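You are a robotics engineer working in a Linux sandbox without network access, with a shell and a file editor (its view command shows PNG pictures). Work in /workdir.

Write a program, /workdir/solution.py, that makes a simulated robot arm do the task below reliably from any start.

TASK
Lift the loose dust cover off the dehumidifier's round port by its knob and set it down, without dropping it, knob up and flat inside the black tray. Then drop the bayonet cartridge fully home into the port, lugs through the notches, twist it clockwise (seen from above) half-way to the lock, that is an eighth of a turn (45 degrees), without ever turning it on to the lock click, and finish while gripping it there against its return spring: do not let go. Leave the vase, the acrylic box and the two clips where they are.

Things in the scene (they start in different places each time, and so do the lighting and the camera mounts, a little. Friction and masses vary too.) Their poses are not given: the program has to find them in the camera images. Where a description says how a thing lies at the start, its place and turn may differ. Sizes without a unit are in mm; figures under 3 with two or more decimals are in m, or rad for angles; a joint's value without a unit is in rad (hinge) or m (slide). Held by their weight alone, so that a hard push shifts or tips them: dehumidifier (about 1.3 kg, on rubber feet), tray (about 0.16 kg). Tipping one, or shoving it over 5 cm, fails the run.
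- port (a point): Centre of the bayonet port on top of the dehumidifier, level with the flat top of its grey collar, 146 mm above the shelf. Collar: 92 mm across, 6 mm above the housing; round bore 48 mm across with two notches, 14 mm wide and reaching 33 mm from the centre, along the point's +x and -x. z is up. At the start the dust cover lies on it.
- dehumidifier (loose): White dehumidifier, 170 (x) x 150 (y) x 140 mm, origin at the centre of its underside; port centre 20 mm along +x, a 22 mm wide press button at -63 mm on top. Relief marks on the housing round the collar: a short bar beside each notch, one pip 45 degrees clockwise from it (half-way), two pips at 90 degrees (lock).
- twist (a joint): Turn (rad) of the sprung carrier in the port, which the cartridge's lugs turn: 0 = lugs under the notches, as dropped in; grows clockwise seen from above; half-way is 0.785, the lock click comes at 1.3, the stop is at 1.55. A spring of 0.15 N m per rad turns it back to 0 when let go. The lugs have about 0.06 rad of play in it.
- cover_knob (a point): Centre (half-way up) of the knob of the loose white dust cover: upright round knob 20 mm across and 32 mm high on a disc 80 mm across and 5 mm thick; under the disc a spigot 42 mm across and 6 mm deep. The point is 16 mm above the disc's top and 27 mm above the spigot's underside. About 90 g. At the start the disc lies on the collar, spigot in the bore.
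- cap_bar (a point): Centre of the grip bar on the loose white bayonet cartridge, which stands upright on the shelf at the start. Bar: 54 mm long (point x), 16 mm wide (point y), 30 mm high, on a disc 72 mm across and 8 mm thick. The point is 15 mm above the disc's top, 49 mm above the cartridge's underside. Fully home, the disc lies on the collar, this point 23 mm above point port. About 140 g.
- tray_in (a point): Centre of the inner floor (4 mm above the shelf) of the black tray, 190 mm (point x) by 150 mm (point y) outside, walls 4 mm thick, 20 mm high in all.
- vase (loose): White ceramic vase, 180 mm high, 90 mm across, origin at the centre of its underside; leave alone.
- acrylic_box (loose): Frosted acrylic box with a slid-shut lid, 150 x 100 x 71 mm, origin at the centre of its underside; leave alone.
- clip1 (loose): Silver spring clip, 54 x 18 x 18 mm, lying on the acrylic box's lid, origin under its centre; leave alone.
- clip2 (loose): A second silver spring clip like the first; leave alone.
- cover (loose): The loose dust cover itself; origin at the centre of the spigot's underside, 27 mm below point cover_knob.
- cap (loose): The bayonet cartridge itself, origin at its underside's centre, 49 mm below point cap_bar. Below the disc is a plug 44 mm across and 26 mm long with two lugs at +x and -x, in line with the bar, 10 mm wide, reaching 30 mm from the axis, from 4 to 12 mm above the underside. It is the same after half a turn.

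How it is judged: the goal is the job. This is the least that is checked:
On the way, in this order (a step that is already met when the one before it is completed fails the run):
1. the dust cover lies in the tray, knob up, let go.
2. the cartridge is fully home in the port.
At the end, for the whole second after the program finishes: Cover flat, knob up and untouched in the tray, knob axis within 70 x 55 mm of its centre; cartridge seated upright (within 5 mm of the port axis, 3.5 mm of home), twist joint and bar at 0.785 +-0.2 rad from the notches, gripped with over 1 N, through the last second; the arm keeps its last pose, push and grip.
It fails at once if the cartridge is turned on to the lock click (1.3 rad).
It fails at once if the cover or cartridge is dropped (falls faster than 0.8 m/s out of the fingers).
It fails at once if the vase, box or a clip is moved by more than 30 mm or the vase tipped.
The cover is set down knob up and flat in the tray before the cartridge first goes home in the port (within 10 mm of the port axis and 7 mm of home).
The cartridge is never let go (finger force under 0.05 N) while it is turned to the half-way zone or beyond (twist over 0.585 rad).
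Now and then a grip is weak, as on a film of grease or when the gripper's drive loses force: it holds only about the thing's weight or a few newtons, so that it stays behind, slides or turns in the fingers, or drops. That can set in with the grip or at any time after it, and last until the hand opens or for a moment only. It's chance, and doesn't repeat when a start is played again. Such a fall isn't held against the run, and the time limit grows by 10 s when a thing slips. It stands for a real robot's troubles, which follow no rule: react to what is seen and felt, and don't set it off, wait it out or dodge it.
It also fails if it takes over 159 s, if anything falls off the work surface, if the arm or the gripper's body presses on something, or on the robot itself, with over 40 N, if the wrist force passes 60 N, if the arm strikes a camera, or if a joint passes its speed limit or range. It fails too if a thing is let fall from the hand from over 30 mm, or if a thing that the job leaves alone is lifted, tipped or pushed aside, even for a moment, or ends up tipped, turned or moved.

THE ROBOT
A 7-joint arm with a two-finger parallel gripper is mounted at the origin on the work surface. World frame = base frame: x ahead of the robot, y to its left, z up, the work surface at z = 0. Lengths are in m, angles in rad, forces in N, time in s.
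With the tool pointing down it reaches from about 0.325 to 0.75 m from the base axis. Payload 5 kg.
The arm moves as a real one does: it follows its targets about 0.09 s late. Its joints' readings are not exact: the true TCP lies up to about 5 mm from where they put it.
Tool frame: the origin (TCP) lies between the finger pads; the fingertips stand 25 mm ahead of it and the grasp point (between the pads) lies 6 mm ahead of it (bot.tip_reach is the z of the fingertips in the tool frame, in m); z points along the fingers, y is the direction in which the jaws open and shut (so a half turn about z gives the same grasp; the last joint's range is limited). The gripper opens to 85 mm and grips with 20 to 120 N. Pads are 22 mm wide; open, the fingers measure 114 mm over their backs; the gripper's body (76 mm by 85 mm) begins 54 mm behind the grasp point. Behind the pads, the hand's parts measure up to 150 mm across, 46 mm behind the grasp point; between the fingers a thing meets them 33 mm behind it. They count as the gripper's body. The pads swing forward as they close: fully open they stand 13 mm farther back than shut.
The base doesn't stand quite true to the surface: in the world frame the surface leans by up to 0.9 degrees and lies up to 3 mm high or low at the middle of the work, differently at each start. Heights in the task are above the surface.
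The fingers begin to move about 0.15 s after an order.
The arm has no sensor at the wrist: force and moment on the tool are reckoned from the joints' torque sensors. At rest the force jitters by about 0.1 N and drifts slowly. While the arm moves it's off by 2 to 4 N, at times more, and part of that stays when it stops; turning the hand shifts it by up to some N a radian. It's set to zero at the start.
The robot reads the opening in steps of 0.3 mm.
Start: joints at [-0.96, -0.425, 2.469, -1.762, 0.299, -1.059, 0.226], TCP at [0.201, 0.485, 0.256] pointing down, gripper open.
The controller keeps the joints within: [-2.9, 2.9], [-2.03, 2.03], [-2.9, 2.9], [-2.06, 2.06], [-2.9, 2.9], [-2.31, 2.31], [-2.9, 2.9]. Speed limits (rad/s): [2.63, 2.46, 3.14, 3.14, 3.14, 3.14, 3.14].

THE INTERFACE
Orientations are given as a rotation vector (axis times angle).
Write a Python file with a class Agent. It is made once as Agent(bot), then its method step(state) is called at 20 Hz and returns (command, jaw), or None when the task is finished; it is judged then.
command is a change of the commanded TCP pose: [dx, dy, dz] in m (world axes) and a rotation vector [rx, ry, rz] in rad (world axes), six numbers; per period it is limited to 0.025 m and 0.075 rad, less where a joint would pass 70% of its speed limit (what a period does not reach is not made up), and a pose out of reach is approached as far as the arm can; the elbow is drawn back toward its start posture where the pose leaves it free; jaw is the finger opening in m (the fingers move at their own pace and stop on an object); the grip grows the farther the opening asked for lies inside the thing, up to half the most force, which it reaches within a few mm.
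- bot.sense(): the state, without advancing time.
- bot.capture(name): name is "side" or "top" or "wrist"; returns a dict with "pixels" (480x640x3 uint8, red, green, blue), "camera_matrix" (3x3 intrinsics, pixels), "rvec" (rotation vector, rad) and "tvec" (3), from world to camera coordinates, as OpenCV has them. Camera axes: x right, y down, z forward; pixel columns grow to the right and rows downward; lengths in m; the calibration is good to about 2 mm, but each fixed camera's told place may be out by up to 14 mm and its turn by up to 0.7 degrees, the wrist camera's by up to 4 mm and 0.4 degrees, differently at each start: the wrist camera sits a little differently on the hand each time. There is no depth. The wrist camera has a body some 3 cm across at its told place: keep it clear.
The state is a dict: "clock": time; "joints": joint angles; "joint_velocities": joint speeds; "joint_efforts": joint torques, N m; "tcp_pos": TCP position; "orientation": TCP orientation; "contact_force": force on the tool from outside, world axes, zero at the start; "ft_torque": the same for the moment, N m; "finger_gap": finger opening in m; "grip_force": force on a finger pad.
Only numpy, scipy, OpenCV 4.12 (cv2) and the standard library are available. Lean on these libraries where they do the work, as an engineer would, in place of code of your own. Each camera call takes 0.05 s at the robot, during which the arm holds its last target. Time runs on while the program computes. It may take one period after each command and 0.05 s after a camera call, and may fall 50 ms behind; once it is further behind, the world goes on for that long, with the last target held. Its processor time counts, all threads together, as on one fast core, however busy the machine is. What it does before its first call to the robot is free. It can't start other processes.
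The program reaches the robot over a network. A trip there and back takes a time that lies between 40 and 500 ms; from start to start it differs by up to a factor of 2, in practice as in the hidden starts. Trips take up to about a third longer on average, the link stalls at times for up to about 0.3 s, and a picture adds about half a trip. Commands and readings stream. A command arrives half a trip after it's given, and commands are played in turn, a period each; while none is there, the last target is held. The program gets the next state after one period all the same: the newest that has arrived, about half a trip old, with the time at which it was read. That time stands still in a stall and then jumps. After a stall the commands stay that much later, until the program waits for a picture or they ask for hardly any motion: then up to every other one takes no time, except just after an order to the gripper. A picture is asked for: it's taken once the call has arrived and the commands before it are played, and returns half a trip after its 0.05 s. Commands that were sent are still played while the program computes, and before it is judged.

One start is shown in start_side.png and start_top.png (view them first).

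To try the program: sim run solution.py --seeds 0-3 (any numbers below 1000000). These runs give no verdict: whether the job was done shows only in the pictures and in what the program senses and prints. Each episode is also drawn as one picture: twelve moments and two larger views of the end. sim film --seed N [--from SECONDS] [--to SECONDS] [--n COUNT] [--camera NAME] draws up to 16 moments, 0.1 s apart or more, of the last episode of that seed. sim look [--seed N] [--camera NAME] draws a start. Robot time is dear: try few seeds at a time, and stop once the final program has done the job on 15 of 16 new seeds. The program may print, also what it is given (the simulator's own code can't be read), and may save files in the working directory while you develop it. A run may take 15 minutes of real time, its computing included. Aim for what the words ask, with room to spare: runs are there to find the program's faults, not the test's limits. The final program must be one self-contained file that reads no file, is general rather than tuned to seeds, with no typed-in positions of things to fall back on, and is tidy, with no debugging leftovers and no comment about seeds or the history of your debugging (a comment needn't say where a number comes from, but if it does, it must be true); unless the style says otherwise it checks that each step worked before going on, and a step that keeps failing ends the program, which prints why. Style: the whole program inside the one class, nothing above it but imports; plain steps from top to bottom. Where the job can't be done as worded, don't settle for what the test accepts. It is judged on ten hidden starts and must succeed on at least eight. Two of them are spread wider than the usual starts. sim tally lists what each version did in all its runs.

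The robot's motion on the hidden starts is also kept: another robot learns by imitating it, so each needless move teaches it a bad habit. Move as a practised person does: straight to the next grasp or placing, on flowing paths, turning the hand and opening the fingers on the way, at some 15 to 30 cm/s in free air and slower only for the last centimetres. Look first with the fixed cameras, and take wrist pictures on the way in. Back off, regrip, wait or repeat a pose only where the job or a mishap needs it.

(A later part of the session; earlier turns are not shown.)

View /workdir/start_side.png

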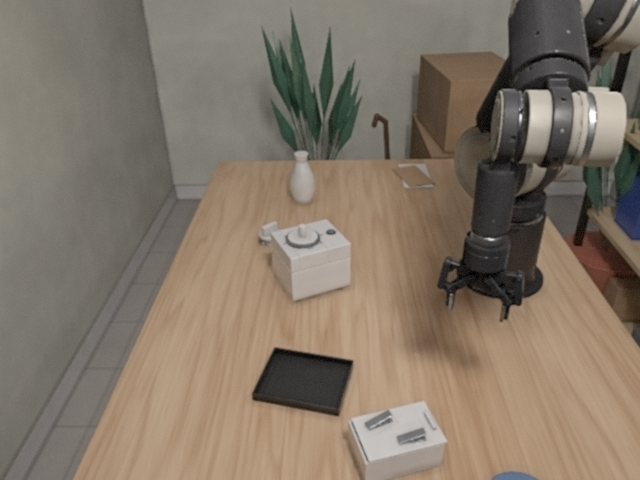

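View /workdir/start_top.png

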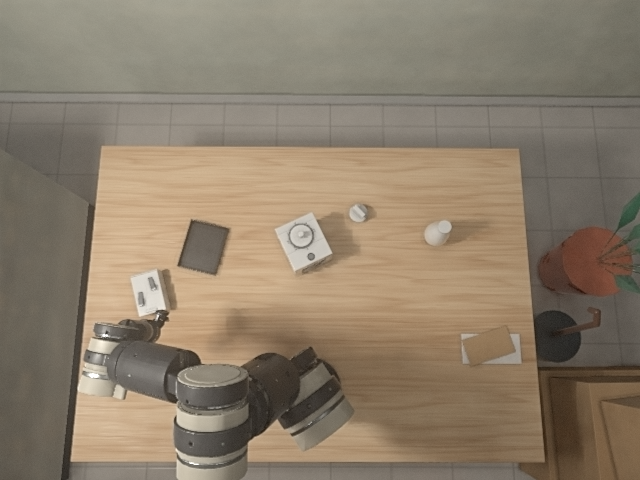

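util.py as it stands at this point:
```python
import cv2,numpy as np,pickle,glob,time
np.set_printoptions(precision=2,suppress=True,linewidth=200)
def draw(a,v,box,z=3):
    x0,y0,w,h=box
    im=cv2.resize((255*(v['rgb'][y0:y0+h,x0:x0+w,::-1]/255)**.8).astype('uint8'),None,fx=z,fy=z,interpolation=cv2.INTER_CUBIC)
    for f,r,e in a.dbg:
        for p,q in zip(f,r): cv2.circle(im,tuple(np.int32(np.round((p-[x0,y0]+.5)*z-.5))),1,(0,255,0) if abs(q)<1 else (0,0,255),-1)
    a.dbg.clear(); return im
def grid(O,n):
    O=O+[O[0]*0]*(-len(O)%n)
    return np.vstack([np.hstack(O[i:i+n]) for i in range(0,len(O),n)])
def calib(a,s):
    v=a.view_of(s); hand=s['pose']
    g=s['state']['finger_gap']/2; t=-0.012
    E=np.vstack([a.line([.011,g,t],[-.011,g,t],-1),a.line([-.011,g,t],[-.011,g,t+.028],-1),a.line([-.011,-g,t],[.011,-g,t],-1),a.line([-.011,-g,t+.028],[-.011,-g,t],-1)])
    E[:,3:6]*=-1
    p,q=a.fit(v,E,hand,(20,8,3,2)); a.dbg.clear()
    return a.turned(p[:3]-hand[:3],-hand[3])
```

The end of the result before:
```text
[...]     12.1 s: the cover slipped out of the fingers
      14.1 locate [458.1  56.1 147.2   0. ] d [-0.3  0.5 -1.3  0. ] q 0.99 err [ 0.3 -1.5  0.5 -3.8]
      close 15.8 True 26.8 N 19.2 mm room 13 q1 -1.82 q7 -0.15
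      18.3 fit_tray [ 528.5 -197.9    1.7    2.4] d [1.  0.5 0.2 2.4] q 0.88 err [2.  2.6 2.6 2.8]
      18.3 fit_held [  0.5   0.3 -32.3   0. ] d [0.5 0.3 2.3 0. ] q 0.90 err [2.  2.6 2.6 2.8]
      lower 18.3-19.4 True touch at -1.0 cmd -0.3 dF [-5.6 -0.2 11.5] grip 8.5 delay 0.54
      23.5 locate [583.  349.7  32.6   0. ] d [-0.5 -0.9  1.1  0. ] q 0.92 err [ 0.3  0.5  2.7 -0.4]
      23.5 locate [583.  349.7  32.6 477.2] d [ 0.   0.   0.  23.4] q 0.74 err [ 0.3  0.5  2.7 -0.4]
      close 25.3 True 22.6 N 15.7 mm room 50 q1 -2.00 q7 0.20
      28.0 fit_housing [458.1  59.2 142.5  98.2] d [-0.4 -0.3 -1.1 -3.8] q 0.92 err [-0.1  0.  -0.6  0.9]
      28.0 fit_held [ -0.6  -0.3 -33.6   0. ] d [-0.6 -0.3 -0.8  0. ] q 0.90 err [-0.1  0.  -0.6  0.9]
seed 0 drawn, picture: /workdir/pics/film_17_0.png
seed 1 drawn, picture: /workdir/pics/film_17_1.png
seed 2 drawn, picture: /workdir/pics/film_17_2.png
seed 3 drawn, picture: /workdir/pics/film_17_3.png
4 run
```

```bash
cd /workdir; cat >> util.py <<'E'
def load(name):
    f=glob.glob('data/r_*%s*.pkl'%name)[0]; D={'shots':[],'log':[],'fits':[]}
    with open(f,'rb') as h:
        while True:
            try: d=pickle.load(h)
            except Exception: break
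            for k in D: D[k]+=d[k]
    return D
E
cat > lg.py <<'E'
import sys
from util import *
np.set_printoptions(precision=1)
D=load(sys.argv[1]); w=[float(x) for x in sys.argv[2:]]
for s,p,j in D['log']:
    t=s['clock']
    if any(a<=t<=b for a,b in zip(w[::2],w[1::2])): print('%.2f'%t,p[:3]*1000,'%.2f'%p[3],s['tcp_pos']*1000,s['contact_force'],'tz %.2f'%s['ft_torque'][2],'%.1f %.1f %.1f'%(j*1000,s['finger_gap']*1000,s['grip_force']))
E
echo s3; python3 lg.py 0478559 6.0 7.7 11.6 12.3 28 30; echo s2; python3 lg.py 3193436 9.0 10.3 22.2 25; echo s1; python3 lg.py 1836223 19.3 21
```

```text
s3
6.02 [457.8  59.4 181.2] 0.10 [457.8  59.8 181.6] [ 0.7 -1.5 -2.2] tz -0.05 18.2 30.5 0.0
6.07 [457.8  59.4 181.2] 0.10 [457.8  60.  181.7] [ 0.6 -1.3 -1.9] tz -0.04 18.2 23.5 0.0
6.12 [457.8  59.4 181.2] 0.10 [457.9  60.1 181.8] [ 0.6 -0.9 -1.8] tz -0.04 18.2 21.4 0.0
6.17 [457.8  59.4 181.2] 0.10 [457.9  60.2 181.8] [ 0.6 -1.  -1.7] tz -0.03 18.2 20.7 0.1
6.22 [457.8  59.4 181.2] 0.10 [457.9  60.2 181.8] [ 0.5 -0.9 -1.4] tz -0.03 18.2 20.1 0.6
6.27 [457.8  59.4 181.2] 0.10 [457.9  60.2 181.8] [ 0.6 -0.5  5.3] tz -0.03 18.2 19.5 12.8
6.32 [457.8  59.4 182.5] 0.10 [457.9  60.1 181.8] [ 0.1  1.5 12.3] tz -0.02 18.2 19.2 26.3
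6.37 [457.8  59.4 184.6] 0.10 [457.9  60.1 181.8] [-0.5  2.7 15.4] tz -0.03 18.2 18.8 31.9
6.42 [457.8  59.4 188.7] 0.10 [457.9  60.1 181.8] [-0.6  2.8 16. ] tz -0.02 18.2 18.8 32.2
6.47 [457.8  59.4 194.6] 0.10 [457.9  60.1 181.8] [-0.5  2.6 16.2] tz -0.02 18.2 18.8 32.2
6.52 [457.8  59.3 201.8] 0.10 [457.9  60.1 181.7] [ 0.5 -0.5 -1. ] tz -0.03 18.2 18.8 31.4
6.57 [458.2  57.8 207.7] 0.09 [457.9  60.1 181.7] [ 0.7 -0.4 -1.2] tz -0.03 18.2 19.2 26.8
6.62 [459.2  53.7 212.4] 0.09 [457.9  60.  181.7] [ 0.8 -0.5 -1.6] tz -0.02 18.2 19.8 5.9
6.67 [460.9  47.  215.8] 0.08 [457.8  60.  181.7] [ 0.8 -0.4 -1.1] tz -0.02 18.2 19.8 4.9
6.72 [463.   38.3 217.8] 0.06 [457.8  60.  181.6] [ 0.7 -0.2 -1. ] tz -0.02 18.2 19.8 4.7
6.77 [465.7  27.9 218.7] 0.04 [457.8  59.9 181.6] [ 0.7 -0.3 -0.8] tz -0.03 18.2 19.8 4.6
6.82 [468.6  15.9 218.5] 0.02 [457.9  59.9 181.6] [ 0.4 -0.4 -1.2] tz -0.01 18.2 19.8 4.5
6.87 [471.8   3.3 217.7] -0.00 [457.7  59.6 182.1] [ 0.4 -0.5 -2.2] tz -0.03 18.2 19.8 4.4
6.92 [474.9  -9.2 217. ] -0.03 [456.9  58.8 183.7] [-0.2 -0.6 -2.6] tz -0.03 18.2 19.8 4.2
6.97 [478.  -21.7 216.2] -0.05 [456.6  58.  187.3] [-1.  -1.  -3.3] tz -0.05 18.2 19.8 3.7
7.02 [481.2 -34.2 215. ] -0.07 [456.7  57.5 192.8] [-0.4 -2.9 -1.9] tz -0.11 18.2 19.8 3.0
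7.07 [484.3 -46.6 212.7] -0.09 [457.2  57.5 199.6] [ 0.1 -2.6 -1.4] tz -0.09 18.2 19.8 2.9
7.12 [487.3 -58.7 209.1] -0.11 [458.1  57.4 206.5] [ 0.4 -2.5 -2.5] tz -0.13 18.2 18.8 3.9
7.17 [489.7 -68.4 206.2] -0.13 [459.3  56.2 212.2] [ 0.1 -1.1 -1.3] tz -0.10 18.2 18.2 0.0
7.22 [491.5 -75.6 204. ] -0.14 [460.9  52.8 216.4] [ 1.2  0.2 -1.7] tz -0.03 18.2 18.2 0.0
7.27 [492.7 -80.5 202.6] -0.15 [463.   46.2 218.8] [-1.4 -0.9 -1.2] tz -0.11 18.2 18.2 0.0
7.32 [493.3 -82.9 201.8] -0.16 [465.7  36.4 220. ] [-1.1 -0.5 -1.8] tz -0.06 18.2 18.2 0.0
7.37 [493.3 -82.9 203.1] -0.16 [468.7  24.1 220.1] [ 0.1 -1.1 -1. ] tz -0.06 42.0 18.2 0.0
7.42 [493.3 -82.9 205.3] -0.16 [471.8  10.4 219.5] [-0.4 -1.5 -1.9] tz -0.07 42.0 18.2 0.0
7.47 [493.3 -82.9 209.5] -0.16 [474.9  -3.7 218.5] [ 0.5 -2.2 -2.3] tz -0.08 42.0 18.2 0.0
7.52 [493.3 -82.9 215.4] -0.16 [477.9 -17.7 217.5] [ 0.1 -1.5 -2.8] tz -0.06 42.0 18.2 0.0
7.57 [493.3 -82.9 223. ] -0.16 [481.  -31.5 216.3] [ 1.1 -3.4 -1. ] tz -0.11 42.0 18.2 0.0
7.62 [493.3 -82.9 232.2] -0.16 [483.9 -44.4 214.4] [-0.5 -1.4 -1.6] tz -0.06 42.0 18.2 0.0
7.67 [493.  -81.6 240.9] -0.15 [486.6 -56.4 211.5] [ 0.9 -1.   0.4] tz -0.02 42.0 18.2 0.0
11.60 [471.    1.4 217.3] 0.02 [456.6  56.8 181.3] [-0.3 -0.7 -3. ] tz -0.04 18.2 19.8 2.8
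11.65 [474.2 -11.1 216.6] -0.01 [456.   55.9 183. ] [ 0.  -0.6 -3. ] tz -0.02 18.2 19.8 2.7
11.70 [477.4 -23.5 215.9] -0.03 [455.7  55.2 186.5] [-1.2 -0.4 -4. ] tz -0.09 18.2 19.8 2.9
11.75 [480.5 -35.9 214.8] -0.05 [455.9  54.8 192. ] [ 0.2 -0.  -3.6] tz -0.08 18.2 19.8 2.8
11.80 [483.7 -48.1 212.5] -0.08 [456.4  54.8 198.8] [-0.2 -1.  -2.7] tz -0.09 18.2 19.8 1.4
11.85 [486.8 -60.1 209. ] -0.10 [457.2  54.8 205.7] [ 0.2 -0.2 -2.2] tz -0.06 18.2 19.5 1.7
11.90 [489.2 -69.7 206.1] -0.12 [458.4  53.7 211.5] [ 0.6  0.  -2.3] tz -0.04 18.2 18.2 0.0
11.95 [491.1 -76.9 204. ] -0.13 [460.1  50.3 215.7] [ 1.5  0.6 -1.4] tz -0.02 18.2 18.2 0.0
12.00 [492.3 -81.7 202.5] -0.14 [462.2  43.9 218.2] [-0.9  0.2 -2.2] tz -0.07 18.2 18.2 0.0
12.05 [492.9 -84.1 201.8] -0.15 [464.9  34.2 219.4] [-0.7 -1.3 -1.1] tz -0.10 18.2 18.2 0.0
12.10 [492.9 -84.1 203.1] -0.15 [467.9  22.  219.7] [ 0.1 -0.7 -1.8] tz -0.05 42.0 18.2 0.0
12.15 [492.9 -84.1 205.2] -0.15 [471.1   8.5 219.1] [-0.  -1.5 -2.2] tz -0.06 42.0 18.2 0.0
12.20 [492.9 -84.1 209.3] -0.15 [474.2  -5.7 218.2] [-0.6 -0.9 -1.9] tz -0.04 42.0 18.2 0.0
12.25 [492.9 -84.1 215.2] -0.15 [477.2 -19.8 217.2] [ 0.7 -2.3 -1.6] tz -0.08 42.0 18.2 0.0
12.30 [492.9 -84.1 222.7] -0.15 [480.4 -33.4 216.1] [-1.3 -2.2 -2. ] tz -0.09 42.0 18.2 0.0
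28.02 [458.5  59.6 233.5] 0.10 [458.4  59.6 235.8] [-0.2 -3.8 -3.5] tz -0.17 15.7 15.1 45.2
28.07 [458.6  59.6 230.1] 0.10 [458.4  59.7 236.1] [-0.4 -3.7 -3.8] tz -0.15 15.7 15.1 45.2
28.12 [458.6  59.6 225.3] 0.10 [458.4  59.8 236.3] [-0.6 -3.5 -3.7] tz -0.16 15.7 15.1 45.2
28.18 [458.7  59.6 220. ] 0.10 [458.4  60.  236.5] [-0.3 -3.3 -3.4] tz -0.12 15.7 15.1 45.2
28.23 [458.7  59.6 216. ] 0.10 [458.5  60.1 236.6] [-0.2 -3.7 -3.5] tz -0.14 15.7 15.1 45.2
28.27 [458.7  59.6 213.3] 0.10 [458.5  60.1 236.7] [-0.2 -3.6 -3.6] tz -0.16 15.7 15.1 45.2
28.32 [458.7  59.6 212. ] 0.10 [458.5  60.1 236.7] [-0.  -3.6 -3.5] tz -0.14 15.7 15.1 45.2
28.38 [458.7  59.6 211.4] 0.10 [458.4  60.1 236.7] [-0.  -3.6 -3.6] tz -0.14 15.7 15.1 45.2
28.43 [458.7  59.6 210.7] 0.10 [458.4  60.1 236.7] [-0.  -3.6 -3.6] tz -0.15 15.7 15.1 45.2
28.48 [458.7  59.6 210.1] 0.10 [458.6  60.  236.6] [-0.4 -3.1 -3.5] tz -0.13 15.7 15.1 45.2
28.52 [458.7  59.6 209.4] 0.10 [459.   60.  236.1] [ 0.4 -3.2 -3. ] tz -0.12 15.7 15.1 45.2
28.57 [458.7  59.6 208.7] 0.10 [459.1  60.7 234.4] [ 1.1 -2.5 -2.9] tz -0.10 15.7 15.7 15.8
28.62 [458.7  59.6 208.1] 0.10 [459.2  61.6 231.4] [ 0.9 -1.4 -2.6] tz -0.07 15.7 15.7 13.2
28.68 [458.7  59.6 207.4] 0.10 [459.1  62.2 226.9] [-0.2 -1.4 -3.1] tz -0.07 15.7 15.7 13.1
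28.73 [458.7  59.6 206.8] 0.10 [458.9  61.5 221.5] [-0.3 -1.5 -3.3] tz -0.09 15.7 15.7 13.1
28.77 [458.7  59.6 206.1] 0.10 [458.5  59.6 216.4] [-0.1 -0.9 -3.5] tz -0.04 15.7 15.7 13.1
28.82 [458.7  59.6 205.5] 0.10 [458.2  57.2 212.5] [ 0.2 -0.7 -4.8] tz -0.01 15.7 15.7 13.1
28.88 [458.7  59.6 204.8] 0.10 [458.1  55.6 210.1] [ 1.  -2.1 -5. ] tz -0.07 15.7 15.7 13.1
28.93 [458.7  59.6 204.1] 0.10 [458.1  55.7 209. ] [ 1.  -2.1 -4.6] tz -0.06 15.7 15.7 13.1
28.98 [458.7  59.6 203.5] 0.10 [458.3  56.8 208.9] [ 0.5 -2.7 -4.1] tz -0.10 15.7 15.7 13.1
29.02 [458.7  59.6 202.8] 0.10 [458.5  58.3 209.1] [ 1.1 -2.1 -3.5] tz -0.09 15.7 15.7 13.1
29.07 [458.7  59.6 202.2] 0.10 [458.7  59.7 209.5] [ 0.3 -1.9 -3.7] tz -0.08 15.7 15.7 13.1
29.12 [458.7  59.6 201.9] 0.10 [458.8  60.7 209.7] [-0.5 -1.4 -2.9] tz -0.06 15.7 15.7 13.1
29.18 [458.7  59.6 201.7] 0.10 [458.9  61.5 209.5] [-0.1 -0.3 -3.8] tz -0.02 15.7 15.7 13.1
s2
9.03 [ 534.3 -310.2   68.4] -0.52 [ 538.4 -307.    97.2] [-1.4 -1.8 -2. ] tz 0.00 19.7 19.5 15.0
9.08 [ 533.8 -310.6   61.1] -0.52 [ 537.9 -307.1   96.4] [-1.2 -1.1 -1.6] tz -0.02 19.7 19.5 15.0
9.13 [ 533.6 -310.7   54.6] -0.52 [ 537.6 -307.1   95.8] [-1.5 -1.6 -1.4] tz -0.01 19.7 19.5 15.0
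9.18 [ 533.6 -310.7   49.9] -0.52 [ 537.5 -307.1   95.5] [-1.5 -2.2 -1.3] tz -0.01 19.7 19.5 15.0
9.23 [ 533.6 -310.7   46.8] -0.52 [ 537.6 -306.6   95. ] [-1.8 -1.8 -1.5] tz -0.01 19.7 19.5 15.0
9.28 [ 533.6 -310.7   45.4] -0.52 [ 538.5 -306.3   93.9] [-1.2 -2.2 -1.1] tz 0.03 19.7 19.8 8.3
9.33 [ 533.6 -310.7   44.9] -0.52 [ 539.5 -306.4   91.4] [-1.1 -1.5 -0.2] tz -0.02 19.7 19.8 6.0
9.38 [ 533.6 -310.7   44.3] -0.52 [ 539.6 -306.7   86.9] [-2.7 -0.3  0.1] tz -0.18 19.7 19.8 5.9
9.43 [ 533.6 -310.7   43.8] -0.52 [ 538.8 -307.5   80.4] [-1.6 -1.6  0.4] tz -0.03 19.7 19.8 5.9
9.48 [ 533.6 -310.7   43.2] -0.52 [ 537.3 -308.5   72.5] [-2.6 -1.4 -0.4] tz -0.10 19.7 19.8 5.9
9.53 [ 533.6 -310.7   42.7] -0.52 [ 535.7 -309.4   63.9] [-3.1 -2.9 -0.8] tz -0.08 19.7 19.8 5.9
9.58 [ 533.6 -310.7   42.2] -0.52 [ 533.7 -310.2   55.5] [-1.7 -0.3 -1.6] tz -0.12 19.7 19.8 5.9
9.62 [ 533.6 -310.7   41.6] -0.52 [ 532.  -310.6   49.3] [-2.  -0.3 -0.3] tz -0.11 19.7 19.8 5.9
9.68 [ 533.6 -310.7   42.1] -0.52 [ 530.1 -311.    43.1] [ 0.9  0.5 19. ] tz -0.04 19.7 19.8 10.1
9.73 [ 533.6 -310.7   42.1] -0.52 [ 530.1 -311.    40.8] [-2.1  2.1 21.6] tz -0.05 40.0 19.8 11.3
9.78 [ 533.6 -310.7   42.1] -0.52 [ 530.3 -311.    40.6] [-4.6 -0.2 11.8] tz -0.06 40.0 19.8 9.8
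9.83 [ 533.6 -310.7   42.1] -0.52 [ 531.4 -310.8   41.3] [-1.7 -0.3 -1.1] tz -0.11 40.0 19.8 6.9
9.88 [ 533.6 -310.7   42.1] -0.52 [ 532.5 -310.6   42.1] [-1.7 -1.1 -2.4] tz -0.07 40.0 19.8 6.9
9.93 [ 533.6 -310.7   42.1] -0.52 [ 533.2 -310.3   42.7] [-2.2 -1.8 -2.6] tz -0.06 40.0 19.8 6.9
9.98 [ 533.6 -310.7   42.1] -0.52 [ 534.  -310.1   43.2] [-1.5 -2.  -2.2] tz 0.00 40.0 19.8 6.9
10.03 [ 533.6 -310.7   42.1] -0.52 [ 534.4 -310.1   43.2] [-1.9 -1.5 -1.9] tz -0.04 40.0 19.8 6.9
10.08 [ 533.6 -310.7   42.1] -0.52 [ 534.5 -310.2   42.9] [-1.7 -1.4 -2.4] tz -0.04 40.0 19.8 6.9
10.13 [ 533.6 -310.7   42.1] -0.52 [ 534.2 -310.5   42.7] [-1.4 -1.9 -2.5] tz -0.01 40.0 19.8 6.9
10.18 [ 533.6 -310.7   42.1] -0.52 [ 534.  -310.7   42.4] [-1.7 -2.  -2.5] tz -0.01 40.0 19.8 6.9
10.23 [ 533.6 -310.7   43.4] -0.52 [ 533.8 -310.8   42.3] [-1.5 -2.  -1.3] tz -0.00 38.0 22.3 0.0
10.28 [ 533.6 -310.7   45.6] -0.52 [ 533.8 -310.8   42.1] [-1.6 -1.9 -1.5] tz -0.01 38.0 29.2 0.0
22.22 [630.9 -42.3 183.8] -0.49 [631.1 -42.2 188.3] [-0.6 -1.2 -1.6] tz 0.01 15.7 15.7 13.8
22.27 [630.9 -42.3 183.7] -0.49 [631.  -42.2 187.6] [-0.8 -1.3 -1.3] tz 0.00 15.7 15.7 13.8
22.32 [630.9 -42.3 183.5] -0.49 [631.  -42.3 187. ] [-1.2 -1.5 -1.8] tz -0.01 15.7 15.7 13.8
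22.37 [630.9 -42.3 183.4] -0.49 [631.  -42.3 186.4] [-0.9 -1.6 -1.6] tz 0.01 15.7 15.7 13.8
22.42 [630.9 -42.3 183.2] -0.49 [631.  -42.3 185.8] [-1.1 -2.4 -1.3] tz 0.04 15.7 15.7 13.9
22.47 [630.9 -42.3 183.7] -0.49 [631.1 -42.4 185.4] [-2.4 -4.4 11.1] tz 0.07 15.7 15.7 16.0
22.52 [630.9 -42.3 183.7] -0.49 [631.2 -42.6 185.1] [-4.9 -3.9 17.7] tz 0.07 15.0 15.7 19.4
22.57 [630.9 -42.3 183.7] -0.49 [631.3 -42.7 185. ] [-7.3 -2.2 32.1] tz 0.07 14.3 15.7 21.6
22.62 [630.9 -42.3 183.7] -0.49 [631.4 -42.8 184.8] [-7.6 -0.9 36. ] tz 0.04 14.2 15.7 22.1
22.67 [630.9 -42.3 183.7] -0.50 [631.4 -42.8 184.8] [-9.4 -0.7 42.4] tz 0.03 14.2 15.7 22.7
22.71 [630.9 -42.3 183.7] -0.51 [631.5 -42.8 184.8] [-9.8 -1.1 39.4] tz 0.01 14.2 15.7 22.4
22.77 [630.9 -42.3 183.7] -0.53 [631.5 -42.8 184.7] [-11.   -2.   43.1] tz 0.01 14.2 15.7 22.7
22.81 [630.9 -42.3 183.7] -0.56 [631.5 -42.8 184.7] [-11.7  -1.6  45.6] tz 0.00 14.2 15.7 23.0
22.87 [630.9 -42.3 183.7] -0.59 [631.5 -42.8 184.7] [-11.   -1.5  42.9] tz 0.02 14.2 15.7 22.7
22.92 [630.9 -42.3 183.7] -0.64 [631.5 -42.8 184.7] [-10.3  -1.8  36.4] tz 0.01 14.2 15.7 21.9
22.97 [630.9 -42.3 183.7] -0.68 [631.5 -42.8 184.7] [-9.2 -2.5 33.4] tz 0.00 14.2 15.7 21.5
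23.02 [631.  -42.3 183.7] -0.72 [631.5 -42.8 184.8] [-8.9 -2.  36.3] tz -0.01 14.2 15.7 28.8
23.07 [631.  -42.3 183.7] -0.77 [631.5 -42.8 184.8] [-9.7 -1.9 40.1] tz 0.08 14.2 15.4 46.1
23.12 [631.  -42.3 183.7] -0.81 [631.5 -42.8 184.8] [-10.5  -1.8  38.1] tz 0.32 14.2 15.4 49.3
23.16 [631.  -42.3 183.7] -0.85 [631.5 -42.8 184.9] [-6.6 -1.2 31.5] tz 0.25 14.2 15.4 48.8
23.22 [631.  -42.3 183.7] -0.90 [631.4 -42.8 184.7] [-3.2 -1.1  5.4] tz 0.01 14.2 15.1 47.1
23.27 [631.  -42.3 183.7] -0.94 [631.4 -42.9 184.6] [-2.7 -0.6  2.7] tz -0.04 14.2 15.7 22.7
23.32 [631.  -42.3 183.7] -0.98 [631.5 -43.2 184.4] [-3.4 -1.2  1. ] tz -0.03 14.2 15.7 16.0
23.37 [631.  -42.3 183.7] -1.03 [631.5 -43.5 184.3] [-3.2  0.1  1.8] tz -0.11 14.2 15.7 15.0
23.42 [631.  -42.3 183.7] -1.07 [631.3 -43.8 184. ] [-2.4 -0.1  2.5] tz -0.02 14.2 15.7 14.8
23.46 [631.  -42.3 183.7] -1.11 [631.1 -43.8 183.7] [-1.6 -0.7  1.9] tz 0.06 14.2 15.7 14.8
23.52 [631.  -42.3 183.7] -1.16 [631.  -43.7 183.3] [-2.2  0.5  1.9] tz -0.04 14.2 15.7 14.8
23.57 [631.1 -42.3 183.7] -1.20 [630.9 -43.5 183.1] [-1.1  1.1  1.9] tz 0.00 14.2 15.7 14.8
23.62 [631.1 -42.3 183.7] -1.24 [630.9 -43.4 183. ] [-0.3  1.3  1.1] tz 0.04 14.2 15.7 14.8
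23.67 [631.1 -42.3 183.7] -1.27 [631.  -43.3 183. ] [-0.9  0.7  0.3] tz 0.05 14.2 15.7 14.7
23.72 [631.1 -42.3 183.7] -1.29 [631.  -43.3 183. ] [-1.1  0.  -0.1] tz 0.08 14.2 15.7 14.4
23.77 [631.1 -42.3 183.7] -1.30 [631.  -43.4 183. ] [-1.5  0.2 -0. ] tz 0.05 14.2 15.7 14.3
23.82 [631.1 -42.3 183.7] -1.30 [631.1 -43.4 183.1] [-0.3  0.5  0.4] tz 0.07 14.2 15.7 14.3
23.87 [631.1 -42.3 183.7] -1.30 [631.1 -43.4 183.1] [1.7 0.4 0.9] tz 0.16 14.2 15.7 14.3
23.92 [631.1 -42.3 183.7] -1.30 [631.1 -43.4 183.1] [0.  1.5 0.6] tz 0.05 14.2 15.7 14.3
23.96 [631.1 -42.3 183.7] -1.30 [631.1 -43.4 183.1] [ 0.3  2.2 -0.1] tz 0.01 14.2 15.7 14.4
24.56 [631.1 -42.3 183.7] -1.29 [631.  -41.9 184.2] [-2.9 -0.7 -0.4] tz 0.18 14.2 15.7 13.8
24.61 [631.1 -42.3 183.7] -1.27 [631.  -42.  184.2] [-2.6 -0.3  0.9] tz 0.20 14.2 15.7 14.0
24.66 [631.1 -42.3 183.7] -1.24 [631.  -42.2 184. ] [-1.8 -0.6  1.4] tz 0.20 14.2 15.7 14.1
24.71 [631.1 -42.3 183.7] -1.20 [631.  -42.4 183.9] [-0.9 -0.6  1.4] tz 0.21 14.2 15.7 14.2
24.76 [631.  -42.3 183.7] -1.16 [630.9 -42.5 183.7] [-0.4 -0.2  1.4] tz 0.17 14.2 15.7 14.3
24.81 [631.  -42.3 183.7] -1.11 [630.9 -42.6 183.6] [-0.3 -0.5  1.6] tz 0.20 14.2 15.7 14.4
24.86 [631.  -42.3 183.7] -1.07 [631.  -42.6 183.6] [-0.6 -0.6  1.7] tz 0.20 14.2 15.7 14.5
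24.91 [631.  -42.3 183.7] -1.03 [631.  -42.8 183.6] [0.1 0.1 0.5] tz 0.21 14.2 15.7 14.3
24.96 [631.  -42.3 183.7] -0.98 [631.2 -43.1 183.6] [-0.9 -1.   1.6] tz 0.18 14.2 15.7 14.3
s1
19.32 [661.   73.8 219.2] 0.54 [661.7  72.5 233.6] [-0.6  0.5 -1.7] tz 0.07 15.7 15.7 10.9
19.37 [661.   73.8 218.4] 0.54 [661.1  72.8 229. ] [ 0.5  0.6 -2.7] tz 0.05 15.7 15.7 10.9
19.42 [661.   73.8 217.6] 0.54 [660.4  73.  225.3] [-1.2 -0.4 -3.1] tz -0.01 15.7 15.7 10.9
19.47 [661.   73.8 216.8] 0.54 [660.1  73.2 223.1] [-1.4 -1.2 -2.4] tz -0.07 15.7 15.7 10.9
19.52 [661.   73.8 216. ] 0.54 [660.2  73.5 222.2] [-1.3 -1.2 -1.9] tz -0.08 15.7 15.7 10.9
19.57 [661.   73.8 215.2] 0.54 [660.5  73.9 221.9] [-1.3 -1.1 -1.9] tz -0.05 15.7 15.7 10.9
19.61 [661.   73.8 214.5] 0.54 [660.6  74.1 221.8] [-1.5 -1.  -1.7] tz -0.06 15.7 15.7 10.9
19.67 [661.   73.8 213.7] 0.54 [660.8  74.4 221.7] [-2.  -0.7 -1.6] tz -0.03 15.7 15.7 10.9
19.71 [661.   73.8 212.9] 0.54 [660.9  74.4 221.5] [-2.2 -1.1 -1.6] tz -0.05 15.7 15.7 10.9
19.77 [661.   73.8 212.1] 0.54 [661.   74.4 221.1] [-2.2 -1.2 -2.1] tz -0.04 15.7 15.7 10.9
19.82 [661.   73.8 211.7] 0.54 [661.   74.4 220.7] [-2.2 -1.3 -1.9] tz -0.06 15.7 15.7 10.9
19.87 [661.   73.8 211. ] 0.54 [661.1  74.3 220. ] [-1.9 -1.7 -2.3] tz -0.10 15.7 15.7 10.9
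19.92 [661.   73.8 210.2] 0.54 [661.1  74.3 219.2] [-1.8 -1.4 -1.8] tz -0.07 15.7 15.7 10.9
19.97 [661.   73.8 209.4] 0.54 [661.1  74.2 218.2] [-1.8 -1.1 -1.7] tz -0.06 15.7 15.7 10.9
20.02 [661.   73.8 209.9] 0.54 [661.2  74.  217.4] [-1.5 -6.1 22.2] tz -0.02 15.7 15.7 14.1
20.06 [660.9  73.8 211. ] 0.54 [661.6  73.6 217. ] [-3.4 -6.5 27.4] tz 0.01 14.2 15.7 17.0
20.11 [660.7  73.7 213. ] 0.54 [661.9  73.2 216.7] [-3.9 -6.5 33. ] tz 0.04 14.2 15.7 21.1
```

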